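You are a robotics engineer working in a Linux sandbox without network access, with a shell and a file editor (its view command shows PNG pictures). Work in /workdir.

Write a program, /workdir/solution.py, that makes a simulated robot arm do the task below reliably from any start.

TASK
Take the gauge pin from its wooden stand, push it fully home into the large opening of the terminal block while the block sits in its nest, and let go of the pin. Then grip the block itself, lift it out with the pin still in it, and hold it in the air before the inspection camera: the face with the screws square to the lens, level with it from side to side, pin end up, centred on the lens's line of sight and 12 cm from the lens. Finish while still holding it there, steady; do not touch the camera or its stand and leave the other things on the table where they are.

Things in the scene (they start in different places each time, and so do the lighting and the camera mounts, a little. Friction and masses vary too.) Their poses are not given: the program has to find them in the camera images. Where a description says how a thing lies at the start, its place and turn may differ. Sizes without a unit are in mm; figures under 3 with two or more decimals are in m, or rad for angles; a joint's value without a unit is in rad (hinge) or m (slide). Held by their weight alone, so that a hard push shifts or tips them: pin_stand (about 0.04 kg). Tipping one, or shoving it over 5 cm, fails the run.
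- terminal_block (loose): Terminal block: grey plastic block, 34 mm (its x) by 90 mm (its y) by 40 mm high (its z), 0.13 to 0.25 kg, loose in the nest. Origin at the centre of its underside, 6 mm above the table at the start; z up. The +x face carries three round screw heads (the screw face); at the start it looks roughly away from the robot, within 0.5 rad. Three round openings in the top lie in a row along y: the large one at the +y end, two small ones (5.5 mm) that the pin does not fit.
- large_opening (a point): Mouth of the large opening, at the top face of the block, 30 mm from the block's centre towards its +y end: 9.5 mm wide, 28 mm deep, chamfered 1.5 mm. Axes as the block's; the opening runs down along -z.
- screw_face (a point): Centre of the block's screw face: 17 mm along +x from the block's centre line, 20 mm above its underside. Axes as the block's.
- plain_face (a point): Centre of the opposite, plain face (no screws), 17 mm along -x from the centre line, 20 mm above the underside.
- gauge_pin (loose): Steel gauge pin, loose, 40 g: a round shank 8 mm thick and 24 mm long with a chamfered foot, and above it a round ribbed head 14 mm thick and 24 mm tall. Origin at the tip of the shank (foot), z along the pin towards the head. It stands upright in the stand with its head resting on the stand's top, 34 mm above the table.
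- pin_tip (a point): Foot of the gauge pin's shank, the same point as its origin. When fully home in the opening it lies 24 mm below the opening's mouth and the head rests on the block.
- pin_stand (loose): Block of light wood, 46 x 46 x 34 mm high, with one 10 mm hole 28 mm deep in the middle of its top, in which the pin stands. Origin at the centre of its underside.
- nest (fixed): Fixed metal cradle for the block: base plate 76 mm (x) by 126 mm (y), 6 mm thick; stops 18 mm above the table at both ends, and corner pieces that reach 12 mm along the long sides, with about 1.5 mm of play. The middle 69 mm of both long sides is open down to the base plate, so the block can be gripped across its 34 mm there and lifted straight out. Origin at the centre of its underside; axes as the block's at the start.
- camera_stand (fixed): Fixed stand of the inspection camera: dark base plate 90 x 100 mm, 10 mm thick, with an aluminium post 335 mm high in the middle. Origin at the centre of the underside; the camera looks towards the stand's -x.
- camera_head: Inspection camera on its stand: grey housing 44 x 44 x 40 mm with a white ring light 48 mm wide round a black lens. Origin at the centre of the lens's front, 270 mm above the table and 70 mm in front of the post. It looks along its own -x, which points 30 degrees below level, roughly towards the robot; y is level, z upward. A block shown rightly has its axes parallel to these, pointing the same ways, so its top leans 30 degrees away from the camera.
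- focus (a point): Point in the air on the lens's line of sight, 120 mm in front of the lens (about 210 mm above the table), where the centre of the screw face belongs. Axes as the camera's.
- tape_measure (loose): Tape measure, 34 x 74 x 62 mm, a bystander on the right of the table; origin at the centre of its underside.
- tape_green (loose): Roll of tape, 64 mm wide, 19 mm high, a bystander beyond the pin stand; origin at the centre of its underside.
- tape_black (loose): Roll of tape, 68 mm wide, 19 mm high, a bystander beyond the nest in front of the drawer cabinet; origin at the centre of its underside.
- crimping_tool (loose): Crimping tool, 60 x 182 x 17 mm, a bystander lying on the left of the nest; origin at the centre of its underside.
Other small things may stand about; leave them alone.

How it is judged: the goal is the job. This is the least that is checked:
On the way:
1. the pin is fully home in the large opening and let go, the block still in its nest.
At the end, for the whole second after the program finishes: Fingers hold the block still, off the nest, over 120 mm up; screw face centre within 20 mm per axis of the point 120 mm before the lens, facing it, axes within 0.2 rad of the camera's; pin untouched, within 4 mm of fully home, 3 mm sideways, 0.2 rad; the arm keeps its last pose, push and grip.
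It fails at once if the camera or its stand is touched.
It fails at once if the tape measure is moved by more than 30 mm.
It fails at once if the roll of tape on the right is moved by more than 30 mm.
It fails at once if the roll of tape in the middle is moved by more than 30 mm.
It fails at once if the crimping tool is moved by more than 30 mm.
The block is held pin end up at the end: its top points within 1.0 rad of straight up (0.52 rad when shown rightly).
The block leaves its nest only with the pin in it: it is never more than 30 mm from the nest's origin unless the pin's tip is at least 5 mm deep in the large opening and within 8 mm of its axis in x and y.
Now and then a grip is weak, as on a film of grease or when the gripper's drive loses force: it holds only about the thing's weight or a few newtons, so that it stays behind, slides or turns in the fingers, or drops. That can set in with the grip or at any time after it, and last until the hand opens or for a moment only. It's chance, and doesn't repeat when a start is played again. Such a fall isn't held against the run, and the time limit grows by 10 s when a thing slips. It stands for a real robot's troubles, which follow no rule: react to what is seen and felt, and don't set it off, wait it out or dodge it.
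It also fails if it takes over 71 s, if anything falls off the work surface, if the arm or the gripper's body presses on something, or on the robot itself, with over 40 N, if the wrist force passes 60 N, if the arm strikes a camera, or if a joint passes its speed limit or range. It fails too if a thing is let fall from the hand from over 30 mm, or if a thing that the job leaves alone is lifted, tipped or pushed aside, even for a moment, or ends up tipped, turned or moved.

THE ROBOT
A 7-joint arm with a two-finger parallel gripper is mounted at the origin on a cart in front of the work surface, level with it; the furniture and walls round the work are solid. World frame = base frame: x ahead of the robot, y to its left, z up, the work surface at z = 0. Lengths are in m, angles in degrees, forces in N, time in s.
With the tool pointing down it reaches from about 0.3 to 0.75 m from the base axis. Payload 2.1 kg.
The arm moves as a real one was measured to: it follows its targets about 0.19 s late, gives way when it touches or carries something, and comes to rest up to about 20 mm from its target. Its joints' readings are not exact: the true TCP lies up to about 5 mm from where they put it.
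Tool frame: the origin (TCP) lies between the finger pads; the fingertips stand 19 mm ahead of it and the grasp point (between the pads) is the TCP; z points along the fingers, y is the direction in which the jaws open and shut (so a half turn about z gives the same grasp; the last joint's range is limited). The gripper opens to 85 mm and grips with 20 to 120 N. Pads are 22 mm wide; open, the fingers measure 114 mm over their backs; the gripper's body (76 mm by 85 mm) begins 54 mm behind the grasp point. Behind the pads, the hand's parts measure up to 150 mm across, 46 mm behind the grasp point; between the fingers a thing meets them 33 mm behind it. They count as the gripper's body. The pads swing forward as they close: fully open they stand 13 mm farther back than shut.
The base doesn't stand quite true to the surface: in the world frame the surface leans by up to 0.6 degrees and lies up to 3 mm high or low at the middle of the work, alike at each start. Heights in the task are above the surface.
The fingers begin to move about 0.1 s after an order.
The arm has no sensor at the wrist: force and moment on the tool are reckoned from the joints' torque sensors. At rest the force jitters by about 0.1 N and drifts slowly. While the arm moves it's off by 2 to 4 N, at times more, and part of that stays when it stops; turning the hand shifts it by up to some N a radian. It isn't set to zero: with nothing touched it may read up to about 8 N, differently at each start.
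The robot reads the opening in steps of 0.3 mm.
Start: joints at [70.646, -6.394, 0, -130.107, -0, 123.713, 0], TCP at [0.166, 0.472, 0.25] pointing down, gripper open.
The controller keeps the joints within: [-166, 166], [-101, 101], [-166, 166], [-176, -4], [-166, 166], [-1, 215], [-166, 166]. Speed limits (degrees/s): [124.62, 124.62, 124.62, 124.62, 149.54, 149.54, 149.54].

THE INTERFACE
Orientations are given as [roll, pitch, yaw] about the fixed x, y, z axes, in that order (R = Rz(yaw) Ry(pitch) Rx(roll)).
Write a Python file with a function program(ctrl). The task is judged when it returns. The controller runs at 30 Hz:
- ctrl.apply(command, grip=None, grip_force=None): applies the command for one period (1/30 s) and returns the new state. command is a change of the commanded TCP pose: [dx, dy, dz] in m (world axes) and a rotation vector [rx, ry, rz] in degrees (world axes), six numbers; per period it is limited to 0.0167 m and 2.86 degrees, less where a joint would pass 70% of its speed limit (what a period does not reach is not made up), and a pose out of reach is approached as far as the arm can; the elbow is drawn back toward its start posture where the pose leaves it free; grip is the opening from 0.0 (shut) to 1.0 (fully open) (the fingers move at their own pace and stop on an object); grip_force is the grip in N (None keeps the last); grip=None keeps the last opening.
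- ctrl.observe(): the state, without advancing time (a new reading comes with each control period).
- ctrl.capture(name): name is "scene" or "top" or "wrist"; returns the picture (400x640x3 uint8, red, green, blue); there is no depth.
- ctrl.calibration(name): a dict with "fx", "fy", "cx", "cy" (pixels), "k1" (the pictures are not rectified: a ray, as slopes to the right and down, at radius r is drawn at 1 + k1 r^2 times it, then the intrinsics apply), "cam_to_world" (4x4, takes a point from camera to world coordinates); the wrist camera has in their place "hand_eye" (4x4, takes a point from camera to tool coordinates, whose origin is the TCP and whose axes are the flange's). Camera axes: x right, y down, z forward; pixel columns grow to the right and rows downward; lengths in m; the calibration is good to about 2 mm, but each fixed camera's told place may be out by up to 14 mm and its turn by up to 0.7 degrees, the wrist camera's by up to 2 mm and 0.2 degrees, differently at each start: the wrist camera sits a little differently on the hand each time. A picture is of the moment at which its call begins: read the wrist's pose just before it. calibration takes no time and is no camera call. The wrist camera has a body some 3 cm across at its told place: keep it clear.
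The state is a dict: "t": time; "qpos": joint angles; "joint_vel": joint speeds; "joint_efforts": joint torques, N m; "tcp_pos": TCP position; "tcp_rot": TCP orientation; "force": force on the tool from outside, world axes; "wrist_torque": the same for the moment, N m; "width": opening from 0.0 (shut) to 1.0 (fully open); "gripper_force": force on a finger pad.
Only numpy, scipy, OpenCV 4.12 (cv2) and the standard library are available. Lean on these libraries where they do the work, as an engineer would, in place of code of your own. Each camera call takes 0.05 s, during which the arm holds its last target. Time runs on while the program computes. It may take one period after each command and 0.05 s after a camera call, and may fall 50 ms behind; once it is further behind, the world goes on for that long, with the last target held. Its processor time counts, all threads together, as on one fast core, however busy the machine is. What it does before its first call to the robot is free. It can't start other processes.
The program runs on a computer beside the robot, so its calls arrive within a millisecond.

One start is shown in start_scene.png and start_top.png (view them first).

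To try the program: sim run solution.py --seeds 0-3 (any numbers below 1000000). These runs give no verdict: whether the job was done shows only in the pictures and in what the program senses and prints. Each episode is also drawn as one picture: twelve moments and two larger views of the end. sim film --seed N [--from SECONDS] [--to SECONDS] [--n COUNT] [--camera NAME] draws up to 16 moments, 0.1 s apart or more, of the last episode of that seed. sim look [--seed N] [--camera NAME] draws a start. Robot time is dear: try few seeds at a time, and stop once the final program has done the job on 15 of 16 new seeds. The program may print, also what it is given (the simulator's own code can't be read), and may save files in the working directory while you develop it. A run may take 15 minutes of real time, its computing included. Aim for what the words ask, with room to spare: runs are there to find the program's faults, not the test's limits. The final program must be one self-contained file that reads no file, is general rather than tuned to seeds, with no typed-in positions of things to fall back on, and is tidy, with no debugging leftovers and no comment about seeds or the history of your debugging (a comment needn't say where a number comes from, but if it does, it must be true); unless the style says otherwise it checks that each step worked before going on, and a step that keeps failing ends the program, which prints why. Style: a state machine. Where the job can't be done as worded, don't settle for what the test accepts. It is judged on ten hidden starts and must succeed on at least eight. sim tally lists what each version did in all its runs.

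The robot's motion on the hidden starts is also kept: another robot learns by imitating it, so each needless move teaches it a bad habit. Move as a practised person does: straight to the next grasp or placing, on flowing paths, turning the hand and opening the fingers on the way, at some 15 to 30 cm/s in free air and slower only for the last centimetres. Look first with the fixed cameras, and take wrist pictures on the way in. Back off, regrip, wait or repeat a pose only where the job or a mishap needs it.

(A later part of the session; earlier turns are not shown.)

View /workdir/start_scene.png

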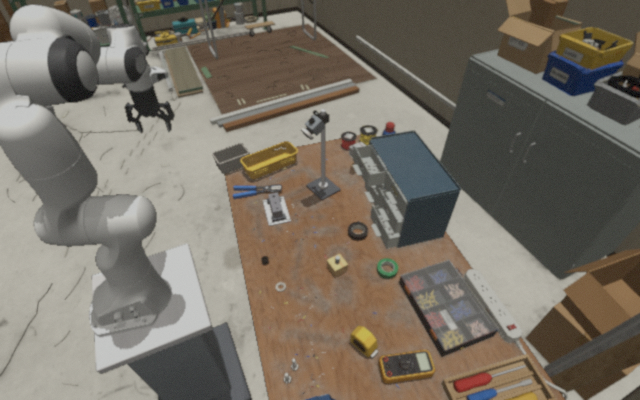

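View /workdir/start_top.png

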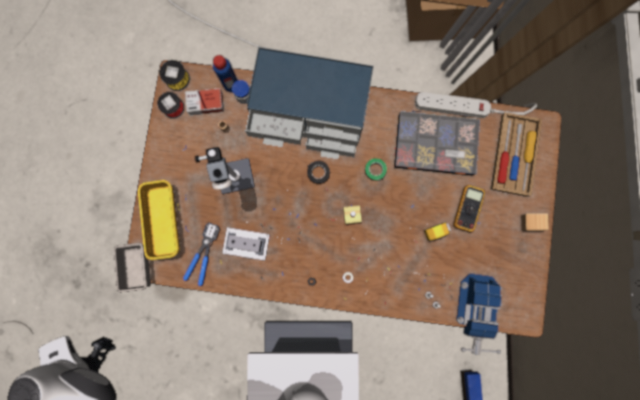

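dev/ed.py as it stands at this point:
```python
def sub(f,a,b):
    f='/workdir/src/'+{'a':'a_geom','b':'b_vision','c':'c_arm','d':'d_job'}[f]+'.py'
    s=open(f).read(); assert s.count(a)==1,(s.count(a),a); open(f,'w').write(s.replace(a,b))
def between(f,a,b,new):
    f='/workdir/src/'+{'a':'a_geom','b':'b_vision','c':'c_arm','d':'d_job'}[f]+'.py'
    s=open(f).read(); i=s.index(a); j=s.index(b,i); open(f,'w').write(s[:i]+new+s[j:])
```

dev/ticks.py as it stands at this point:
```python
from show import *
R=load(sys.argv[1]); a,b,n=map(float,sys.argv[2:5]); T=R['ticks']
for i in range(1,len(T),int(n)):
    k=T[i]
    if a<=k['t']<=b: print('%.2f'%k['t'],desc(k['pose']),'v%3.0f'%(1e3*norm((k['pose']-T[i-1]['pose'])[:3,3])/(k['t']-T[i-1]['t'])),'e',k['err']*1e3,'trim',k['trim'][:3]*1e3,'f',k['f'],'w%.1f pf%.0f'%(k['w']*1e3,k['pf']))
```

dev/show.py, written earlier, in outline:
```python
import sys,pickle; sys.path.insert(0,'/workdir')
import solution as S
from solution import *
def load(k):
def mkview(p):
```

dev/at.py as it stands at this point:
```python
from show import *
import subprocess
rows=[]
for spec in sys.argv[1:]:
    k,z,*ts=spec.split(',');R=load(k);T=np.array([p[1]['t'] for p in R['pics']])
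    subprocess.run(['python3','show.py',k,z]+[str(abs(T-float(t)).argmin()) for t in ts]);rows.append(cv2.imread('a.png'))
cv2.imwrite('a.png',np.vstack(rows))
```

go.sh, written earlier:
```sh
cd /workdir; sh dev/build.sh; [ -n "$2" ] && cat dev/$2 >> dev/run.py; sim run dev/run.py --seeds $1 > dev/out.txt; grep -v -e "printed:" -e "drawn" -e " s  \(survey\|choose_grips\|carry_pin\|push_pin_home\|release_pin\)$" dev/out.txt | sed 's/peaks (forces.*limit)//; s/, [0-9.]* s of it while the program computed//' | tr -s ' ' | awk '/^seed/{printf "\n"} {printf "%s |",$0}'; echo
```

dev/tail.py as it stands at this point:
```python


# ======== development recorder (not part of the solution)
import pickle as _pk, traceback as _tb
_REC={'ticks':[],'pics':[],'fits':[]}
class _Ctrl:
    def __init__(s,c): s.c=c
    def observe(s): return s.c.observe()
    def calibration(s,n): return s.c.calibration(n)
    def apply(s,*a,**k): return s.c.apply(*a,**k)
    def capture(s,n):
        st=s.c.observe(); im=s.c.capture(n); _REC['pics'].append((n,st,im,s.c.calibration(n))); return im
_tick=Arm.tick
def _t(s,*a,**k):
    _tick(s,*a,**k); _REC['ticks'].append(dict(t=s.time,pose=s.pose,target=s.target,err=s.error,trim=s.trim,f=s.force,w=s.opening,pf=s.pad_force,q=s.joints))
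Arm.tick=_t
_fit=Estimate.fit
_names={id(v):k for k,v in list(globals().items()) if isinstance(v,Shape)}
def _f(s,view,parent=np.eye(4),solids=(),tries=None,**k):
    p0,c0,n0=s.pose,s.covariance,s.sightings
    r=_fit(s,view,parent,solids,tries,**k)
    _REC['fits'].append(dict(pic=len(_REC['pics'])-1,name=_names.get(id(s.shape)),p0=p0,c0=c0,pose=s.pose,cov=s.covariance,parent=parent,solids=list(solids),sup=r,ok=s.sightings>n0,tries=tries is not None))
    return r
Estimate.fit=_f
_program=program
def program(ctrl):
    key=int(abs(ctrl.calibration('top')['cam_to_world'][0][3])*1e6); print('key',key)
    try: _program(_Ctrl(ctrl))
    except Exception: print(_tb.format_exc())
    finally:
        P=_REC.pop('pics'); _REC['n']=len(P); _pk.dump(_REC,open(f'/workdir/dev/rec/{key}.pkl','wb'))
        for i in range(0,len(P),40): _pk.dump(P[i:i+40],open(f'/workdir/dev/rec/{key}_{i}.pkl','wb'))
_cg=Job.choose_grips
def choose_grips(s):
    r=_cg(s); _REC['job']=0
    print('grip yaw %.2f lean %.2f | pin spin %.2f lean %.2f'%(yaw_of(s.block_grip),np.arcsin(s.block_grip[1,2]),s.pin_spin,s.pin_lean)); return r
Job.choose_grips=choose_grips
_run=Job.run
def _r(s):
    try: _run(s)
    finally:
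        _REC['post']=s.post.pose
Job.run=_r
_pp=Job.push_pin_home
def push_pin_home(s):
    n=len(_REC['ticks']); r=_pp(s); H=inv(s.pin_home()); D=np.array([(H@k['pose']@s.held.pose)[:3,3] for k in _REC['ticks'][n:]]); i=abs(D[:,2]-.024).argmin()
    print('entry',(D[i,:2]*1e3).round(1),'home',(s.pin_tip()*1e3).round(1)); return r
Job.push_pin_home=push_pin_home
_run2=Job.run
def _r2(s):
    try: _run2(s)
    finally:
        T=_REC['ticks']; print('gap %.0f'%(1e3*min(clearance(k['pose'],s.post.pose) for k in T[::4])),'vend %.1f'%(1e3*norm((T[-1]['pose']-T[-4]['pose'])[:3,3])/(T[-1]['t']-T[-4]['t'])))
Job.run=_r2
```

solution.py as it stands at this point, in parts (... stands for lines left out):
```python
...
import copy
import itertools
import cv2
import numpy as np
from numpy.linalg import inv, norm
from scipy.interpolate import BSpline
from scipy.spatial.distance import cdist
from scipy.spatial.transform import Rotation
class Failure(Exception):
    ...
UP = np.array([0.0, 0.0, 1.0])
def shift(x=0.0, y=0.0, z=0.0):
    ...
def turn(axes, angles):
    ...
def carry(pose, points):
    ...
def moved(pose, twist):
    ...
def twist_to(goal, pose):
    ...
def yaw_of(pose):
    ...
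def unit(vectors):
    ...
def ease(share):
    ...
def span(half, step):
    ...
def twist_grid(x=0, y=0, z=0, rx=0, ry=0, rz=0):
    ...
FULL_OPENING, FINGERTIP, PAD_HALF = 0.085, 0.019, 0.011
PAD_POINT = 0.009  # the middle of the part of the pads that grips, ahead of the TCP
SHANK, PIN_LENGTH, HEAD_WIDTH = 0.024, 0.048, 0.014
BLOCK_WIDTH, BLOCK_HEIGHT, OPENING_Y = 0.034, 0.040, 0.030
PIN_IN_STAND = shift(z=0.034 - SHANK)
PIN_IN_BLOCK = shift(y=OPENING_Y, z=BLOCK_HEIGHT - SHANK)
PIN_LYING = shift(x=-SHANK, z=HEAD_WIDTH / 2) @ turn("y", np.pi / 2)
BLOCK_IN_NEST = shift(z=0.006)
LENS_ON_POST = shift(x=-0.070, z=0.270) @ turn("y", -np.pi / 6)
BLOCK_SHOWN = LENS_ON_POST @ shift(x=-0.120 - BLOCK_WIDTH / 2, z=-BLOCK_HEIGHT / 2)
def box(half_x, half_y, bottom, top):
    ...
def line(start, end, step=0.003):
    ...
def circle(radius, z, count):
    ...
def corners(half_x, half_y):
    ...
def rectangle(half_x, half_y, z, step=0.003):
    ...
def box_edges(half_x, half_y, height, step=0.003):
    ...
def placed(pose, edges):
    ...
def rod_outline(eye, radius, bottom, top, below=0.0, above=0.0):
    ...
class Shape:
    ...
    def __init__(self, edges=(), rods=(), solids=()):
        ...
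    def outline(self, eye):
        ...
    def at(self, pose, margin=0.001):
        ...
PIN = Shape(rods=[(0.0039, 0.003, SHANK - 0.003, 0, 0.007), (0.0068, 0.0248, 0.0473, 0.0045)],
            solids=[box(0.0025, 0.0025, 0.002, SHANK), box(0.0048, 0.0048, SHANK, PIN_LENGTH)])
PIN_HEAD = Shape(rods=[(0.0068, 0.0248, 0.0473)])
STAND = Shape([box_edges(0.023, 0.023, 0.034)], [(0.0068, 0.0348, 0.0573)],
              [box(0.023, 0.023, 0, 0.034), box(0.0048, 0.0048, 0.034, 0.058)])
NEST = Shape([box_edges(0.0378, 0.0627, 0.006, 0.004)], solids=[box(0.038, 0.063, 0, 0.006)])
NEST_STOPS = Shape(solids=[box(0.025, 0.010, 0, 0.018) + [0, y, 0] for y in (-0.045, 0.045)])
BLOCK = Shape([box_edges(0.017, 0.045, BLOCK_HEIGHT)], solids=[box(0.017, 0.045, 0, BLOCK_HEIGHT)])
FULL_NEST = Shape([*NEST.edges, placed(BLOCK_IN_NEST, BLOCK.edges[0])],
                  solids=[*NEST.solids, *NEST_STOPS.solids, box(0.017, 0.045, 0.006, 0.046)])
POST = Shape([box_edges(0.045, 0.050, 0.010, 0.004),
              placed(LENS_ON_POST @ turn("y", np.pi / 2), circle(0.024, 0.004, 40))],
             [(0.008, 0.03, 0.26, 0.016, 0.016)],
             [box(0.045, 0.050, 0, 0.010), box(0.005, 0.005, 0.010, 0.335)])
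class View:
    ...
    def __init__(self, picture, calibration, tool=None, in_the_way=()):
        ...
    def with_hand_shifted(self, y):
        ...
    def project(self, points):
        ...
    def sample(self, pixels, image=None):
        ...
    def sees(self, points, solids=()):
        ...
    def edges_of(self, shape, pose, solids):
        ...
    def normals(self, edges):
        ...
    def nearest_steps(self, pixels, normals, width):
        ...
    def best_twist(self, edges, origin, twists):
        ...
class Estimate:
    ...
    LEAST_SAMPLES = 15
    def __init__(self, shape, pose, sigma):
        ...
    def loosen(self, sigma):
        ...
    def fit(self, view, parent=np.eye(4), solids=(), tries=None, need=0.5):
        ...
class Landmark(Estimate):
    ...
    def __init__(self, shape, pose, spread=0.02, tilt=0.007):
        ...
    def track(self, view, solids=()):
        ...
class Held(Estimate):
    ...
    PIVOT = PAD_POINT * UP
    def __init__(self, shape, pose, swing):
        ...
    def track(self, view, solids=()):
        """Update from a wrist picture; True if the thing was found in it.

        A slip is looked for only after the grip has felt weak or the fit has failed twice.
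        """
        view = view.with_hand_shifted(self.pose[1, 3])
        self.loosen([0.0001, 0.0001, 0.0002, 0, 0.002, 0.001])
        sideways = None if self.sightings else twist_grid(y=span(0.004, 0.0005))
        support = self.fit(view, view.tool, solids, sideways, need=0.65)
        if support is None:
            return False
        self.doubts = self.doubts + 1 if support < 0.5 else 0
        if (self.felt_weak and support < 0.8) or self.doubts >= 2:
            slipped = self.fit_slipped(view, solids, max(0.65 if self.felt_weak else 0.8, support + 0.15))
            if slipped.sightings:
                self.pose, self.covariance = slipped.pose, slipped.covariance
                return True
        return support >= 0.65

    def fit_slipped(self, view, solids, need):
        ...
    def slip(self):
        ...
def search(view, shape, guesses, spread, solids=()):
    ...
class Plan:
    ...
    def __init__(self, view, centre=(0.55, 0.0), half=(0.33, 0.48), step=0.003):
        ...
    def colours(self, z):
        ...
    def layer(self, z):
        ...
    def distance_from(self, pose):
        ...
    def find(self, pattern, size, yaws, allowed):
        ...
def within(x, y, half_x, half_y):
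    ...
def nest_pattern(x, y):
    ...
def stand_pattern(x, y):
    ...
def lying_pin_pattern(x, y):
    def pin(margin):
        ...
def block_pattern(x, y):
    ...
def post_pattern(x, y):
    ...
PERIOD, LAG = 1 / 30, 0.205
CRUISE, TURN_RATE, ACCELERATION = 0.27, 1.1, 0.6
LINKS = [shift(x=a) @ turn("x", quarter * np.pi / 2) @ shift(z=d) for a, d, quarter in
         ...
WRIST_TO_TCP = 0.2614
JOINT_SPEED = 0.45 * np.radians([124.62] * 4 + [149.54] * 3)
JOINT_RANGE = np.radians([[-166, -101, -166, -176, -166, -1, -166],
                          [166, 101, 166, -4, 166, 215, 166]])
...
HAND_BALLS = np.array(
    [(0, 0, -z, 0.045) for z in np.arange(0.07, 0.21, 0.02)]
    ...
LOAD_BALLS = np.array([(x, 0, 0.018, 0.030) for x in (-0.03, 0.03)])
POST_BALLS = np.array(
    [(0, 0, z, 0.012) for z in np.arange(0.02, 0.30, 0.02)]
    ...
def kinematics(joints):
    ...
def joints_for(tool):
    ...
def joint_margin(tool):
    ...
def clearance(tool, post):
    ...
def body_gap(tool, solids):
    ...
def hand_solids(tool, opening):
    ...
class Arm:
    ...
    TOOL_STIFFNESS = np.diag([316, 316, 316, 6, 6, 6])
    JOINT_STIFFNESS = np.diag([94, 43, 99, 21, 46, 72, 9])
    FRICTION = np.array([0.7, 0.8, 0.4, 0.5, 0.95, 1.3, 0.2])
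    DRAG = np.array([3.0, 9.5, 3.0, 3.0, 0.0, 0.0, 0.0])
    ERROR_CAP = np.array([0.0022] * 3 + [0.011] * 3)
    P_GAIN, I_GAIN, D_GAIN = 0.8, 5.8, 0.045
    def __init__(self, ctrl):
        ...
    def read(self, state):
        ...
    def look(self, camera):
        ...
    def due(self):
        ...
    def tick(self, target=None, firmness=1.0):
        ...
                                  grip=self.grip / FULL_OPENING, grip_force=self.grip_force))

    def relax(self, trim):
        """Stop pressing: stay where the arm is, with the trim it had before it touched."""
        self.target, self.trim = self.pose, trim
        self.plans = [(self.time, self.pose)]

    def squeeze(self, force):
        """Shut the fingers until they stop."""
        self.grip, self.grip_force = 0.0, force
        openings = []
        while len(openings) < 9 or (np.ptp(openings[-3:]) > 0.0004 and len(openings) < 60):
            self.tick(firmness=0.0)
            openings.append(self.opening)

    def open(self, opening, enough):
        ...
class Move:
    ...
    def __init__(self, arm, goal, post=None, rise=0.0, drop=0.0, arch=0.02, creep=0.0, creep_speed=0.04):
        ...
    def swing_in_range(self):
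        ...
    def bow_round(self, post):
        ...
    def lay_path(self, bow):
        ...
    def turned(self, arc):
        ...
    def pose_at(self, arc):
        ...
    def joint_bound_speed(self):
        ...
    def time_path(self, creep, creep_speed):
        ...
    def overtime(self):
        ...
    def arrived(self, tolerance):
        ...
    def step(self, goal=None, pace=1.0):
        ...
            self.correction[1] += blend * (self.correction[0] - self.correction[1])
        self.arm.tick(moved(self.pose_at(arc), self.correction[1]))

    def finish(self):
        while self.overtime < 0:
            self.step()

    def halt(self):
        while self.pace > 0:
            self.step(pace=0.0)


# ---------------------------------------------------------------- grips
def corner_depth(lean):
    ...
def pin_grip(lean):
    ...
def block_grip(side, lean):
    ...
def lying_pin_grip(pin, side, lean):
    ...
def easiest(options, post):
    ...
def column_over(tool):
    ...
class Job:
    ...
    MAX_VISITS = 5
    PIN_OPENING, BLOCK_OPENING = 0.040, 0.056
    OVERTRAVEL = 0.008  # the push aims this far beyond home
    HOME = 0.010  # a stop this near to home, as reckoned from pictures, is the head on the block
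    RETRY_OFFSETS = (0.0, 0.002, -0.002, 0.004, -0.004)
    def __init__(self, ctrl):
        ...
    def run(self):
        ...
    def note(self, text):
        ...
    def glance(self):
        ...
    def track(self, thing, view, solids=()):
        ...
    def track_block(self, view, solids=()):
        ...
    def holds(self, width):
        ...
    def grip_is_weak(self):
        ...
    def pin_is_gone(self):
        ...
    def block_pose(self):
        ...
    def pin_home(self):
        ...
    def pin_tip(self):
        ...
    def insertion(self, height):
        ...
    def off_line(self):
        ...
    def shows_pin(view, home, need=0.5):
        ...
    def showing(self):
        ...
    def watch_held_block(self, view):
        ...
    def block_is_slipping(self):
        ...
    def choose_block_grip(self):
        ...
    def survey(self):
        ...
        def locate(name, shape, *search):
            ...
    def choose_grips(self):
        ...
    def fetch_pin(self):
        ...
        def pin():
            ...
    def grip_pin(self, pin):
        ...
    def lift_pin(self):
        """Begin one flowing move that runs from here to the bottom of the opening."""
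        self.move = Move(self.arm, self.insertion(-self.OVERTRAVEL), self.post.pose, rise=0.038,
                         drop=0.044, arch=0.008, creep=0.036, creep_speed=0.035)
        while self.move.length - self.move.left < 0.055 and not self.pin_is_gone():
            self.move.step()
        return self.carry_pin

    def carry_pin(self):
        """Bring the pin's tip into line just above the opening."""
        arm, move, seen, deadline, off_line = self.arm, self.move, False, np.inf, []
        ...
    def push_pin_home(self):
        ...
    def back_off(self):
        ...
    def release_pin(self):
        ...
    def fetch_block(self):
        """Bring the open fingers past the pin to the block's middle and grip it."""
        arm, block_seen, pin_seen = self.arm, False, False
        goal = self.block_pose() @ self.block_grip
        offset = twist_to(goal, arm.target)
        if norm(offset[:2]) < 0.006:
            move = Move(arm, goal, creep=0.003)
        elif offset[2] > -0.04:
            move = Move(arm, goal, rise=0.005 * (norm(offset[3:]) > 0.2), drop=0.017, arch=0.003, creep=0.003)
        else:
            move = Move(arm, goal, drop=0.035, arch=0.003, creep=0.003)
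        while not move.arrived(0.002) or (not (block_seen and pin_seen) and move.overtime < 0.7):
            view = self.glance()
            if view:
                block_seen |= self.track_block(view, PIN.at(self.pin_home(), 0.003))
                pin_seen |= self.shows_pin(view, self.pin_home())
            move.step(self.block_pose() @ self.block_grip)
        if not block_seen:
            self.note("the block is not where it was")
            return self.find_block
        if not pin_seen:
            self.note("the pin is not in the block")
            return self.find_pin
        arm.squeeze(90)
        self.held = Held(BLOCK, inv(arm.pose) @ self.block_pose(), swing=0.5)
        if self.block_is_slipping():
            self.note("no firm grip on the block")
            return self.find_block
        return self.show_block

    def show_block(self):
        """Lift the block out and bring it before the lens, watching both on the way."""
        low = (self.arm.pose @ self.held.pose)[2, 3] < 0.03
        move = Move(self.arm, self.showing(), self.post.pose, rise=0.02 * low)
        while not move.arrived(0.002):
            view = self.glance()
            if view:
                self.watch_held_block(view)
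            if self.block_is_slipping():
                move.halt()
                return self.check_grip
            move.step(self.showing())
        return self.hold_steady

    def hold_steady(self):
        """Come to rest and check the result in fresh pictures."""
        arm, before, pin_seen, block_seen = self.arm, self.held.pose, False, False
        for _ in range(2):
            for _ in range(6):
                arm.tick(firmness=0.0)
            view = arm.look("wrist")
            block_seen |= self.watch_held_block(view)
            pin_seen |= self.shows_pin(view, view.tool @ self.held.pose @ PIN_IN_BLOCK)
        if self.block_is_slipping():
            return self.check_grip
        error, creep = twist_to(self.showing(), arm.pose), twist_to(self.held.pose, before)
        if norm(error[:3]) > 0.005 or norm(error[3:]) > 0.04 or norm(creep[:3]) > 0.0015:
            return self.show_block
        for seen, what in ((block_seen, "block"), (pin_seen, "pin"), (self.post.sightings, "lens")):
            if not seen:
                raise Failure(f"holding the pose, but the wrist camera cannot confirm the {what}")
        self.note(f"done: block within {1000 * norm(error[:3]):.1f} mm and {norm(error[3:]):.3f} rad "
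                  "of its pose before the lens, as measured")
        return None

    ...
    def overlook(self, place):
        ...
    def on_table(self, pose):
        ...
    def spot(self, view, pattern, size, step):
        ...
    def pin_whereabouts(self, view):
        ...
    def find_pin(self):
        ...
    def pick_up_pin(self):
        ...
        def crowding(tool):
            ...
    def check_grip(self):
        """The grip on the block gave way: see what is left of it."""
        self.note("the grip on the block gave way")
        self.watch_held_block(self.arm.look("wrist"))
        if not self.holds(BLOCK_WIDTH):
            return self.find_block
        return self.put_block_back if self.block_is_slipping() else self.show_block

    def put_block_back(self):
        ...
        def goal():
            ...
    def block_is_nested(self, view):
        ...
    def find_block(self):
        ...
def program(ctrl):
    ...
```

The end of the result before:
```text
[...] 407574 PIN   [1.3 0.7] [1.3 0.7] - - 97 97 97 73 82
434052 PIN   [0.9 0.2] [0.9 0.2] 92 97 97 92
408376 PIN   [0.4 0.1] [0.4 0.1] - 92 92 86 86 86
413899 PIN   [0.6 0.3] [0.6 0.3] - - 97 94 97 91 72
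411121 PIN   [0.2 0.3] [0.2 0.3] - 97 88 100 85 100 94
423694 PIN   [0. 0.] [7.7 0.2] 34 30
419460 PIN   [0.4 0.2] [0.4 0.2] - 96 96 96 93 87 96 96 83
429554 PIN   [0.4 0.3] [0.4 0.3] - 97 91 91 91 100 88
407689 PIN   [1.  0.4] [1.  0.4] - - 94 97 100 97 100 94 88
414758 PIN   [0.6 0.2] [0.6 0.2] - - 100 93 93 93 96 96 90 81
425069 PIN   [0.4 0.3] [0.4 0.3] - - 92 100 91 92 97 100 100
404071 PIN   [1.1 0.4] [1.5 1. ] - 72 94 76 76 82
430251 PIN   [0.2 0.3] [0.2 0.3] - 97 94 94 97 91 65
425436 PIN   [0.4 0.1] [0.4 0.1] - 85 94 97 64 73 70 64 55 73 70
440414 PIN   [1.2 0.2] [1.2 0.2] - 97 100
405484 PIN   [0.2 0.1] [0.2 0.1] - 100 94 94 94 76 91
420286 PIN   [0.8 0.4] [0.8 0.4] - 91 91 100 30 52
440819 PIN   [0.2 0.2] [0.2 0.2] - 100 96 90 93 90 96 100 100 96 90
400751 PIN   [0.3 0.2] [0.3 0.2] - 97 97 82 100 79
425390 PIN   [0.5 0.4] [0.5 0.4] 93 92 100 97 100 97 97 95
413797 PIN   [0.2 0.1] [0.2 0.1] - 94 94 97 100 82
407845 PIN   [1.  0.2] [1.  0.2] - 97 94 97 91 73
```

```bash
cd /workdir/dev; python3 - <<'E'
from ed import *
sub('b',"0.65 if self.felt_weak else 0.8","0.7 if self.felt_weak else 0.8")
sub('c',"    def halt(self):",'''    def barely_begun(self):
        return norm((self.arm.pose - self.start)[:3, 3]) < 0.006

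    def turn_back(self):
        self.arm.relax(self.arm.trim)
        Move(self.arm, self.start).finish()

    def halt(self):''')
sub('d','''not self.pin_is_gone():
            self.move.step()
''','''not self.pin_is_gone():
            if self.grip_is_weak() and self.move.barely_begun():
                self.note("the grip on the pin gave way")
                self.move.turn_back()
                return self.find_pin
            self.move.step()
''')
sub('d','''            if self.block_is_slipping():
                move.halt()''','''            if self.block_is_slipping():
                self.note("the grip on the block gave way")
                if low and move.barely_begun():
                    move.turn_back()
                    return self.find_block
                move.halt()''')
sub('d','''        self.note("the grip on the block gave way")
        self.watch_held_block(self.arm''','''        self.watch_held_block(self.arm''')
sub('d','''            for _ in range(6):
                arm.tick(firmness=0.0)
''','''            arm.come_to_rest()
''')
sub('c',"    def squeeze(self",'''    def come_to_rest(self):
        places = [self.pose[:3, 3]]
        while len(places) < 6 or (norm(places[-1] - places[-5]) > 0.0002 and len(places) < 30):
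            self.tick(firmness=0.0)
            places.append(self.pose[:3, 3])

    def squeeze(self''')
E
echo "{440414:('lift_pin',.15,.4,0),423694:('show_block',.15,.4,0),434052:('carry_pin',.85,.3,19),411121:('carry_pin',.3,.3,19),409814:('show_block',.72,.3,40),413797:('carry_pin',.6,.3,19)}" > plan.txt; sh go.sh 0,2,4,5,8,9,208,215 inj.py
```

```text

seed 0: ran (16.63 s) | : {'wrist_N': 7.37, 'joint_speed': 0.43} | key 440414 | grip yaw 1.57 lean -0.00 | pin spin 1.57 lean 0.00 | INJECT ('lift_pin', 0.15, 0.4, 0) | 5.6 s the grip on the pin gave way | 5.9 s find_pin | grip yaw 1.57 lean -0.00 | pin spin 1.57 lean 0.00 | entry [ 0.9 -0.5] home [ 0.2 -0.1 0.2] | 10.9 s fetch_block | 12.4 s show_block | 15.2 s done: block within 1.8 mm and 0.002 rad  | gap 72 vend 0.4 |
seed 2: ran (23.09 s) | : {'wrist_N': 15.47, 'joint_speed': 0.59} | key 423694 | grip yaw 1.57 lean -0.00 | pin spin 1.57 lean 0.00 | 5.2 s the grip on the pin gave way | 5.5 s find_pin | grip yaw 1.57 lean -0.00 | pin spin 1.57 lean 0.00 | 9.5 s the pin stopped short of home | entry [ 1.4 -0.2] home [ 1.4 -0.2 24.1] | 9.5 s back_off | entry [-0.3 -0.6] home [-0.4 0.9 1. ] | 14.0 s fetch_block | 15.6 s show_block | INJECT ('show_block', 0.15, 0.4, 0) | 15.8 s the grip on the block gave way | 16.0 s find_block | 16.2 s fetch_block | 17.0 s show_block | 17.2 s the grip on the block gave way | 17.5 s find_block | 17.8 s fetch_block | 18.5 s show_block | 21.7 s done: block within 1.4 mm and 0.002 rad  | gap 72 vend 0.9 |
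seed 4: ran (9.54 s) | : {'wrist_N': 2.08, 'joint_speed': 0.42} | key 434052 | grip yaw 1.57 lean -0.00 | pin spin 1.57 lean 0.00 | INJECT ('carry_pin', 0.85, 0.3, 19) | 7.4 s the pin slipped from the fingers | 7.7 s find_pin | 8.0 s pick_up_pin | gap 127 vend 34.1 | Stopped: the pin lies where the hand cannot take it |
seed 5: ran (16.35 s) | : {'wrist_N': 17.37, 'joint_speed': 0.61} | key 411121 | grip yaw 1.57 lean -0.00 | pin spin 1.57 lean 0.00 | INJECT ('carry_pin', 0.3, 0.3, 19) | 6.5 s the pin slipped from the fingers | 6.7 s find_pin | 7.1 s pick_up_pin | gap 163 vend 63.2 | Traceback (most recent call last): | File "/workdir/dev/run.py", line 1352, in program | try: _program(_Ctrl(ctrl)) | ~~~~~~~~^^^^^^^^^^^^^ | File "/workdir/dev/run.py", line 1322, in program | Job(ctrl).run() | ~~~~~~~~~~~~~^^ | File "/workdir/dev/run.py", line 1375, in _r2 | try: _run2(s) | ~~~~~^^^ | File "/workdir/dev/run.py", line 1364, in _r | try: _run(s) | ~~~~^^^ | File "/workdir/dev/run.py", line 850, in run | state = state() | File "/workdir/dev/run.py", line 1040, in carry_pin | self.held.track(view, STAND.at(self.stand.pose, 0)[:1]) | ~~~~~~~~~~~~~~~^^^^^^^^^^^^^^^^^^^^^^^^^^^^^^^^^^^^^^^^ | File "/workdir/dev/run.py", line 343, in track | slipped = self.fit_slipped(view, solids, max(0.7 if self.felt_weak else 0.8, support + 0.15)) | File "/workdir/dev/run.py", line 358, in fit_slipped | slipped.fit(view, view.tool, solids, tries, need) | ~~~~~~~~~~~^^^^^^^^^^^^^^^^^^^^^^^^^^^^^^^^^^^^^^ | TypeError: _f() takes from 2 to 5 positional arguments but 6 were given |
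seed 8: ran (8.45 s) | : {'wrist_N': 1.82, 'joint_speed': 0.51} | key 409814 | grip yaw 1.57 lean -0.00 | pin spin 1.57 lean -0.15 | gap 47 vend 86.4 | Traceback (most recent call last): | File "/workdir/dev/run.py", line 1352, in program | try: _program(_Ctrl(ctrl)) | ~~~~~~~~^^^^^^^^^^^^^ | File "/workdir/dev/run.py", line 1322, in program | Job(ctrl).run() | ~~~~~~~~~~~~~^^ | File "/workdir/dev/run.py", line 1375, in _r2 | try: _run2(s) | ~~~~~^^^ | File "/workdir/dev/run.py", line 1364, in _r | try: _run(s) | ~~~~^^^ | File "/workdir/dev/run.py", line 850, in run | state = state() | File "/workdir/dev/run.py", line 1040, in carry_pin | self.held.track(view, STAND.at(self.stand.pose, 0)[:1]) | ~~~~~~~~~~~~~~~^^^^^^^^^^^^^^^^^^^^^^^^^^^^^^^^^^^^^^^^ | File "/workdir/dev/run.py", line 343, in track | slipped = self.fit_slipped(view, solids, max(0.7 if self.felt_weak else 0.8, support + 0.15)) | File "/workdir/dev/run.py", line 358, in fit_slipped | slipped.fit(view, view.tool, solids, tries, need) | ~~~~~~~~~~~^^^^^^^^^^^^^^^^^^^^^^^^^^^^^^^^^^^^^^ | TypeError: _f() takes from 2 to 5 positional arguments but 6 were given |
seed 9: ran (13.87 s) | : {'wrist_N': 2.17, 'joint_speed': 0.6} | key 413797 | grip yaw 1.57 lean -0.00 | pin spin 1.57 lean 0.00 | INJECT ('carry_pin', 0.6, 0.3, 19) | 6.9 s the pin slipped from the fingers | 7.1 s find_pin | 7.5 s pick_up_pin | 12.0 s no firm grip on the pin's head | 12.0 s find_pin | 12.4 s pick_up_pin | gap 198 vend 2.4 | Stopped: the pin lies where the hand cannot take it |
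seed 208: ran (16.67 s) | : {'wrist_N': 12.6, 'joint_speed': 0.62} | key 440819 | grip yaw -1.57 lean -0.00 | pin spin -1.57 lean 0.15 | entry [ 0.2 -1.1] home [ 0.8 -0.2 3.1] | 11.0 s fetch_block | 12.5 s show_block | 15.3 s done: block within 1.6 mm and 0.002 rad  | gap 40 vend 0.7 |
seed 215: ran (15.0 s) | : {'wrist_N': 9.51, 'joint_speed': 0.57} | key 425436 | grip yaw 1.57 lean -0.00 | pin spin 1.57 lean 0.00 | entry [ 0.2 -0.3] home [ 1.2 -0.1 1.2] | 9.3 s fetch_block | 10.8 s show_block | 13.7 s done: block within 1.0 mm and 0.003 rad  | gap 52 vend 0.3 |8 run |
```

```bash
cd /workdir/dev; sed -i 's/tries=None,\*\*k):/tries=None,*a,**k):/; s/solids,tries,\*\*k)/solids,tries,*a,**k)/' tail.py; python3 show.py 423694 | awk '$2>6.5 && $2<15' | cut -c1-100; python3 ticks.py 423694 8.5 9.5 2
python3 - <<'E'
from show import *
import show
for key in ('434052','413797'):
    R=load(key);f=max([f for f in R['fits'][-5:] if f['ok']],key=lambda f:f['sup']);N=[f for f in R['fits'] if f['name']=='FULL_NEST'][-1]['pose'];St=[f for f in R['fits'] if f['name']=='STAND'][-1]['pose']
    print(key,f['pose'][:3,3]*1e3,np.degrees(np.arctan2(f['pose'][1,2],f['pose'][0,2])),desc(N),desc(R['post']))
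    for side in (1,-1):
        for lean in (.78,.65,.52):
            t=lying_pin_grip(f['pose'],side,lean);print(side,lean,round(joint_margin(t),2),round(clearance(t,R['post']),3),round(body_gap(t,[*BLOCK.at(N@BLOCK_IN_NEST),*STAND.at(St)[:1]]),3))
E
python3 ticks.py 413797 11.3 12.1 3;python3 at.py 423694,5,8.5,10.6,11.2 413797,1,7.5,11.5,12.4 411121,1.3,10.5,13.5,15
```

View /workdir/dev/a.png

```text
18 7.37 PIN    0.94 ok T [   0.    -0.4   47.3 -179.8    0.     0.2] [0.3 0.2 0.5]
19 7.68 PIN    0.94 ok   [  -0.1   -0.4   47.3 -179.8   -0.1    0.2] [0.3 0.1 0.5]
20 8.00 PIN    0.79 ok   [  -0.2   -0.4   47.4 -179.8   -0.1    0.2] [0.3 0.1 0.5]
20 8.00 FULL_NEST 0.74 ok T [581.5  39.4  -0.3   0.2  -0.8 -22.6] [0.2 0.4 0.8]
21 8.32 PIN    0.91 ok   [  -0.2   -0.4   47.4 -179.8   -0.1    0.2] [0.3 0.1 0.5]
21 8.32 FULL_NEST 0.94 ok T [582.3  38.2  -0.8   0.   -0.4 -22.4] [0.1 0.1 0.6]
21 8.32 BLOCK  0.82 ok T [ 0.1  0.1  6.  -0.  -0.   0.2] [0.1 0.2 0. ]
22 8.63 PIN    0.94 ok   [  -0.1   -0.4   47.4 -179.8   -0.     0.2] [0.3 0.1 0.5]
22 8.63 FULL_NEST 0.73 ok T [581.8  36.4  -0.9   0.1  -0.3 -22.3] [0.1 0.2 0.5]
22 8.63 BLOCK  0.92 ok T [ 0.1 -0.1  6.   0.   0.  -0.1] [0.1 0.1 0. ]
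23 9.98 PIN    0.85 ok   [  -0.2   -0.5   47.4 -179.8   -0.1    0.2] [0.3 0.1 0.6]
23 9.98 FULL_NEST 0.94 ok T [582.2  38.   -0.3  -0.   -0.2 -22.4] [0.1 0.1 0.4]
23 9.98 BLOCK  0.90 ok T [ 0.1  0.3  6.  -0.   0.  -0.2] [0.1 0.1 0. ]
24 14.03 FULL_NEST 0.96 ok T [581.9  38.6  -0.2  -0.1  -0.2 -22.4] [0.1 0.1 0.3]
24 14.03 BLOCK  0.90 ok T [ 0.   0.1  6.   0.  -0.  -0.1] [0.1 0.1 0. ]
24 14.03 PIN_HEAD 0.88 ok T [ 0.3  1.4  0.  -0.   0.   0. ] [0.1 0.2 0.2]
25 14.35 FULL_NEST 0.92 ok T [581.9  38.5   0.1  -0.1  -0.2 -22.4] [0.1 0.1 0.3]
25 14.35 BLOCK  0.92 ok T [-0.  0.  6.  0. -0. -0.] [0.1 0.1 0. ]
25 14.35 PIN_HEAD 0.82 ok T [ 0.4  1.2  0.  -0.   0.  -0. ] [0.1 0.2 0.2]
26 14.67 FULL_NEST 0.94 ok T [581.3  38.6  -0.2  -0.1  -0.2 -22.4] [0.1 0.1 0.3]
26 14.67 BLOCK  0.90 ok T [ 0.   0.1  6.   0.   0.  -0.1] [0.1 0.1 0. ]
26 14.67 PIN_HEAD 0.78 ok T [ 0.3  1.3  0.1 -0.   0.  -0. ] [0.1 0.2 0.2]
27 14.98 FULL_NEST 0.92 ok T [581.3  39.   -0.   -0.1  -0.2 -22.3] [0.1 0.1 0.3]
27 14.98 BLOCK  0.88 ok T [-0.   0.1  6.   0.  -0.   0. ] [0.1 0.1 0. ]
27 14.98 PIN_HEAD 0.67 ok T [ 0.2  2.3  0.1 -0.  -0.  -0. ] [0.2 0.3 0.2]
8.50 [589.   61.8 121.5 179.1  -0.1  67.8] v 92 e [ 0.1  0.3  2.1  0.4 -0.2 -3.6] trim [ 0.5 -2.1  3. ] f [ 1.2 -2.3 -4.2] w11.4 pf59
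8.57 [589.9  65.4 116.9 179.3  -0.1  67.9] v 88 e [ 1.1 -0.4  1.7  0.5 -2.9 -2.9] trim [ 0.7 -2.1  3.3] f [-0.1 -2.  -4.7] w11.4 pf59
8.63 [590.8  67.3 111.9 179.4  -0.   68. ] v 79 e [ 2.  -0.8  1.6  0.5 -4.  -3.5] trim [ 1.1 -2.3  3.7] f [ 0.1 -2.3 -4.5] w11.4 pf59
8.75 [592.   67.1 104.1 179.4  -0.   68. ] v 61 e [ 1.6 -0.8  2.   0.6 -2.5 -2.2] trim [ 1.6 -2.5  4.2] f [ 0.3 -2.4 -5.5] w11.4 pf58
8.82 [592.1  66.4 100.7 179.5   0.   67.9] v 48 e [ 1.4 -0.4  2.   0.9 -2.6 -0.6] trim [ 2.  -2.7  4.8] f [ 0.6 -2.6 -5.1] w11.4 pf58
8.88 [592.2  65.1  98.2 179.5   0.   67.8] v 39 e [ 1.4  0.1  1.8  1.3 -2.8  0.9] trim [ 2.5 -2.7  5.5] f [ 0.9 -1.8 -4.9] w11.4 pf58
8.95 [592.5  63.8  96.7 179.5   0.   67.7] v 28 e [ 1.1  0.9  0.9  1.7 -2.3  2.8] trim [ 2.9 -2.5  5.8] f [ 1.1 -1.7 -5.5] w11.4 pf58
9.02 [592.9  62.8  95.8 179.5   0.   67.6] v 18 e [ 0.7  1.7 -0.   1.9 -1.1  4.4] trim [ 3.1 -2.   5.9] f [ 0.9 -2.  -4.7] w11.4 pf58
9.08 [593.1  62.4  94.9 179.4  -0.   67.5] v 16 e [ 0.3  2.  -0.5  2.   0.1  5.2] trim [ 3.2 -1.4  5.8] f [ 0.9 -1.7 -4.6] w11.4 pf58
9.15 [593.2  62.7  93.6 179.4  -0.   67.6] v 20 e [ 0.2  1.8 -0.9  2.1  0.5  4.7] trim [ 3.3 -0.9  5.6] f [-0.4 -2.4  1.7] w11.4 pf59
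9.22 [593.5  62.9  93.6 179.4  -0.1  67.6] v  6 e [-0.1  1.3 -2.3  1.9  1.4  3.8] trim [ 3.3 -0.5  5.1] f [-0.3 -2.8 -0.4] w11.4 pf59
9.28 [593.6  63.   93.4 179.3  -0.1  67.6] v  5 e [-0.4  1.1 -4.7  1.8  2.6  3.1] trim [ 3.2 -0.1  4.3] f [-0.9 -2.9  1.7] w11.4 pf59
9.35 [593.7  63.1  93.1 179.3  -0.1  67.7] v  5 e [-0.5  1.  -6.7  1.8  3.   2.5] trim [3.1 0.2 3.5] f [-1.8 -2.9  5.2] w11.4 pf60
9.42 [593.9  63.2  92.9 179.3  -0.1  67.7] v  5 e [-0.6  0.8 -8.7  1.7  3.6  2. ] trim [2.9 0.4 2.5] f [-2.8 -3.2  7.6] w11.7 pf60
9.48 [594.1  63.3  92.7 179.3  -0.1  67.7] v  3 e [ -0.8   0.7 -10.8   1.6   4.3   1.5] trim [2.7 0.6 1.4] f [-3.4 -3.3  9.7] w11.7 pf60
434052 [636.  -16.2   1.4] 75.63653691999966 [592.3  85.   -2.4   0.2  -0.6 -22.8] [651.  249.8  -0.    0.    0.   17. ]
1 0.78 0.78 -0.029 -0.021
1 0.65 0.86 -0.022 -0.02
1 0.52 0.93 0.001 -0.017
-1 0.78 0.47 -0.029 -0.021
-1 0.65 0.51 -0.022 -0.02
-1 0.52 0.56 0.001 -0.017
413797 [389.6 -16.8   5. ] -59.183482905905976 [484.3 -65.5  -1.3  -0.    0.1  17.1] [647.  286.3   0.    0.    0.   21.1]
1 0.78 0.96 0.345 -0.025
1 0.65 0.85 0.334 -0.021
1 0.52 0.75 0.325 -0.017
-1 0.78 0.07 0.341 -0.025
-1 0.65 0.1 0.323 -0.021
-1 0.52 0.14 0.307 -0.017
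11.40 [394.1 -13.5  34.  179.6  44.8 112.4] v  7 e [-0.4  0.7 -1.1 -0.   5.6  3.2] trim [-2.4 -0.3 -4.4] f [-2.4  0.  -1.8] w33.9 pf0
11.50 [393.8 -13.2  33.8 179.6  44.8 112.5] v  7 e [ 0.   0.6 -1.  -0.4  5.1  4.8] trim [-2.4  0.1 -5. ] f [-2.1 -0.  -1.8] w33.9 pf0
11.60 [392.8 -12.3  33.3 179.8  44.8 112.8] v 17 e [ 0.6 -0.2 -0.7  0.4  3.8  3.9] trim [-2.3  0.2 -5.3] f [-2.1 -0.4 -1.9] w33.9 pf0
11.70 [391.8 -12.   32.6 179.9  44.7 113. ] v  8 e [ 1.7 -0.9 -0.1  0.5  1.4  3.2] trim [-2.3  0.2 -5.3] f [-2.3 -0.4 -2.3] w30.6 pf0
11.80 [391.8 -12.5  32.4 180.   44.7 113. ] v  7 e [ 1.9 -0.6  0.2  0.2  0.8  4.2] trim [-2.3  0.2 -5.3] f [-2.2 -0.2 -2.3] w15.9 pf0
11.90 [ 391.8  -13.1   32.2 -180.    44.7  113.1] v  5 e [ 1.8  0.   0.4 -0.1  0.1  4.8] trim [-2.3  0.2 -5.3] f [-2.5 -0.6 -2.4] w1.2 pf0
12.00 [ 391.9  -13.1   32.1 -179.9   44.7  113.2] v  2 e [ 1.8  0.3  0.6  0.  -0.7  4.1] trim [-2.3  0.2 -5.3] f [-2.3 -0.7 -2.4] w0.0 pf0
12.10 [ 391.9  -12.9   32.  -179.9   44.7  113.2] v  3 e [ 1.7  0.1  0.6  0.3 -0.8  2.7] trim [-2.3  0.2 -5.3] f [-2.5 -0.8 -2.4] w0.0 pf0
```

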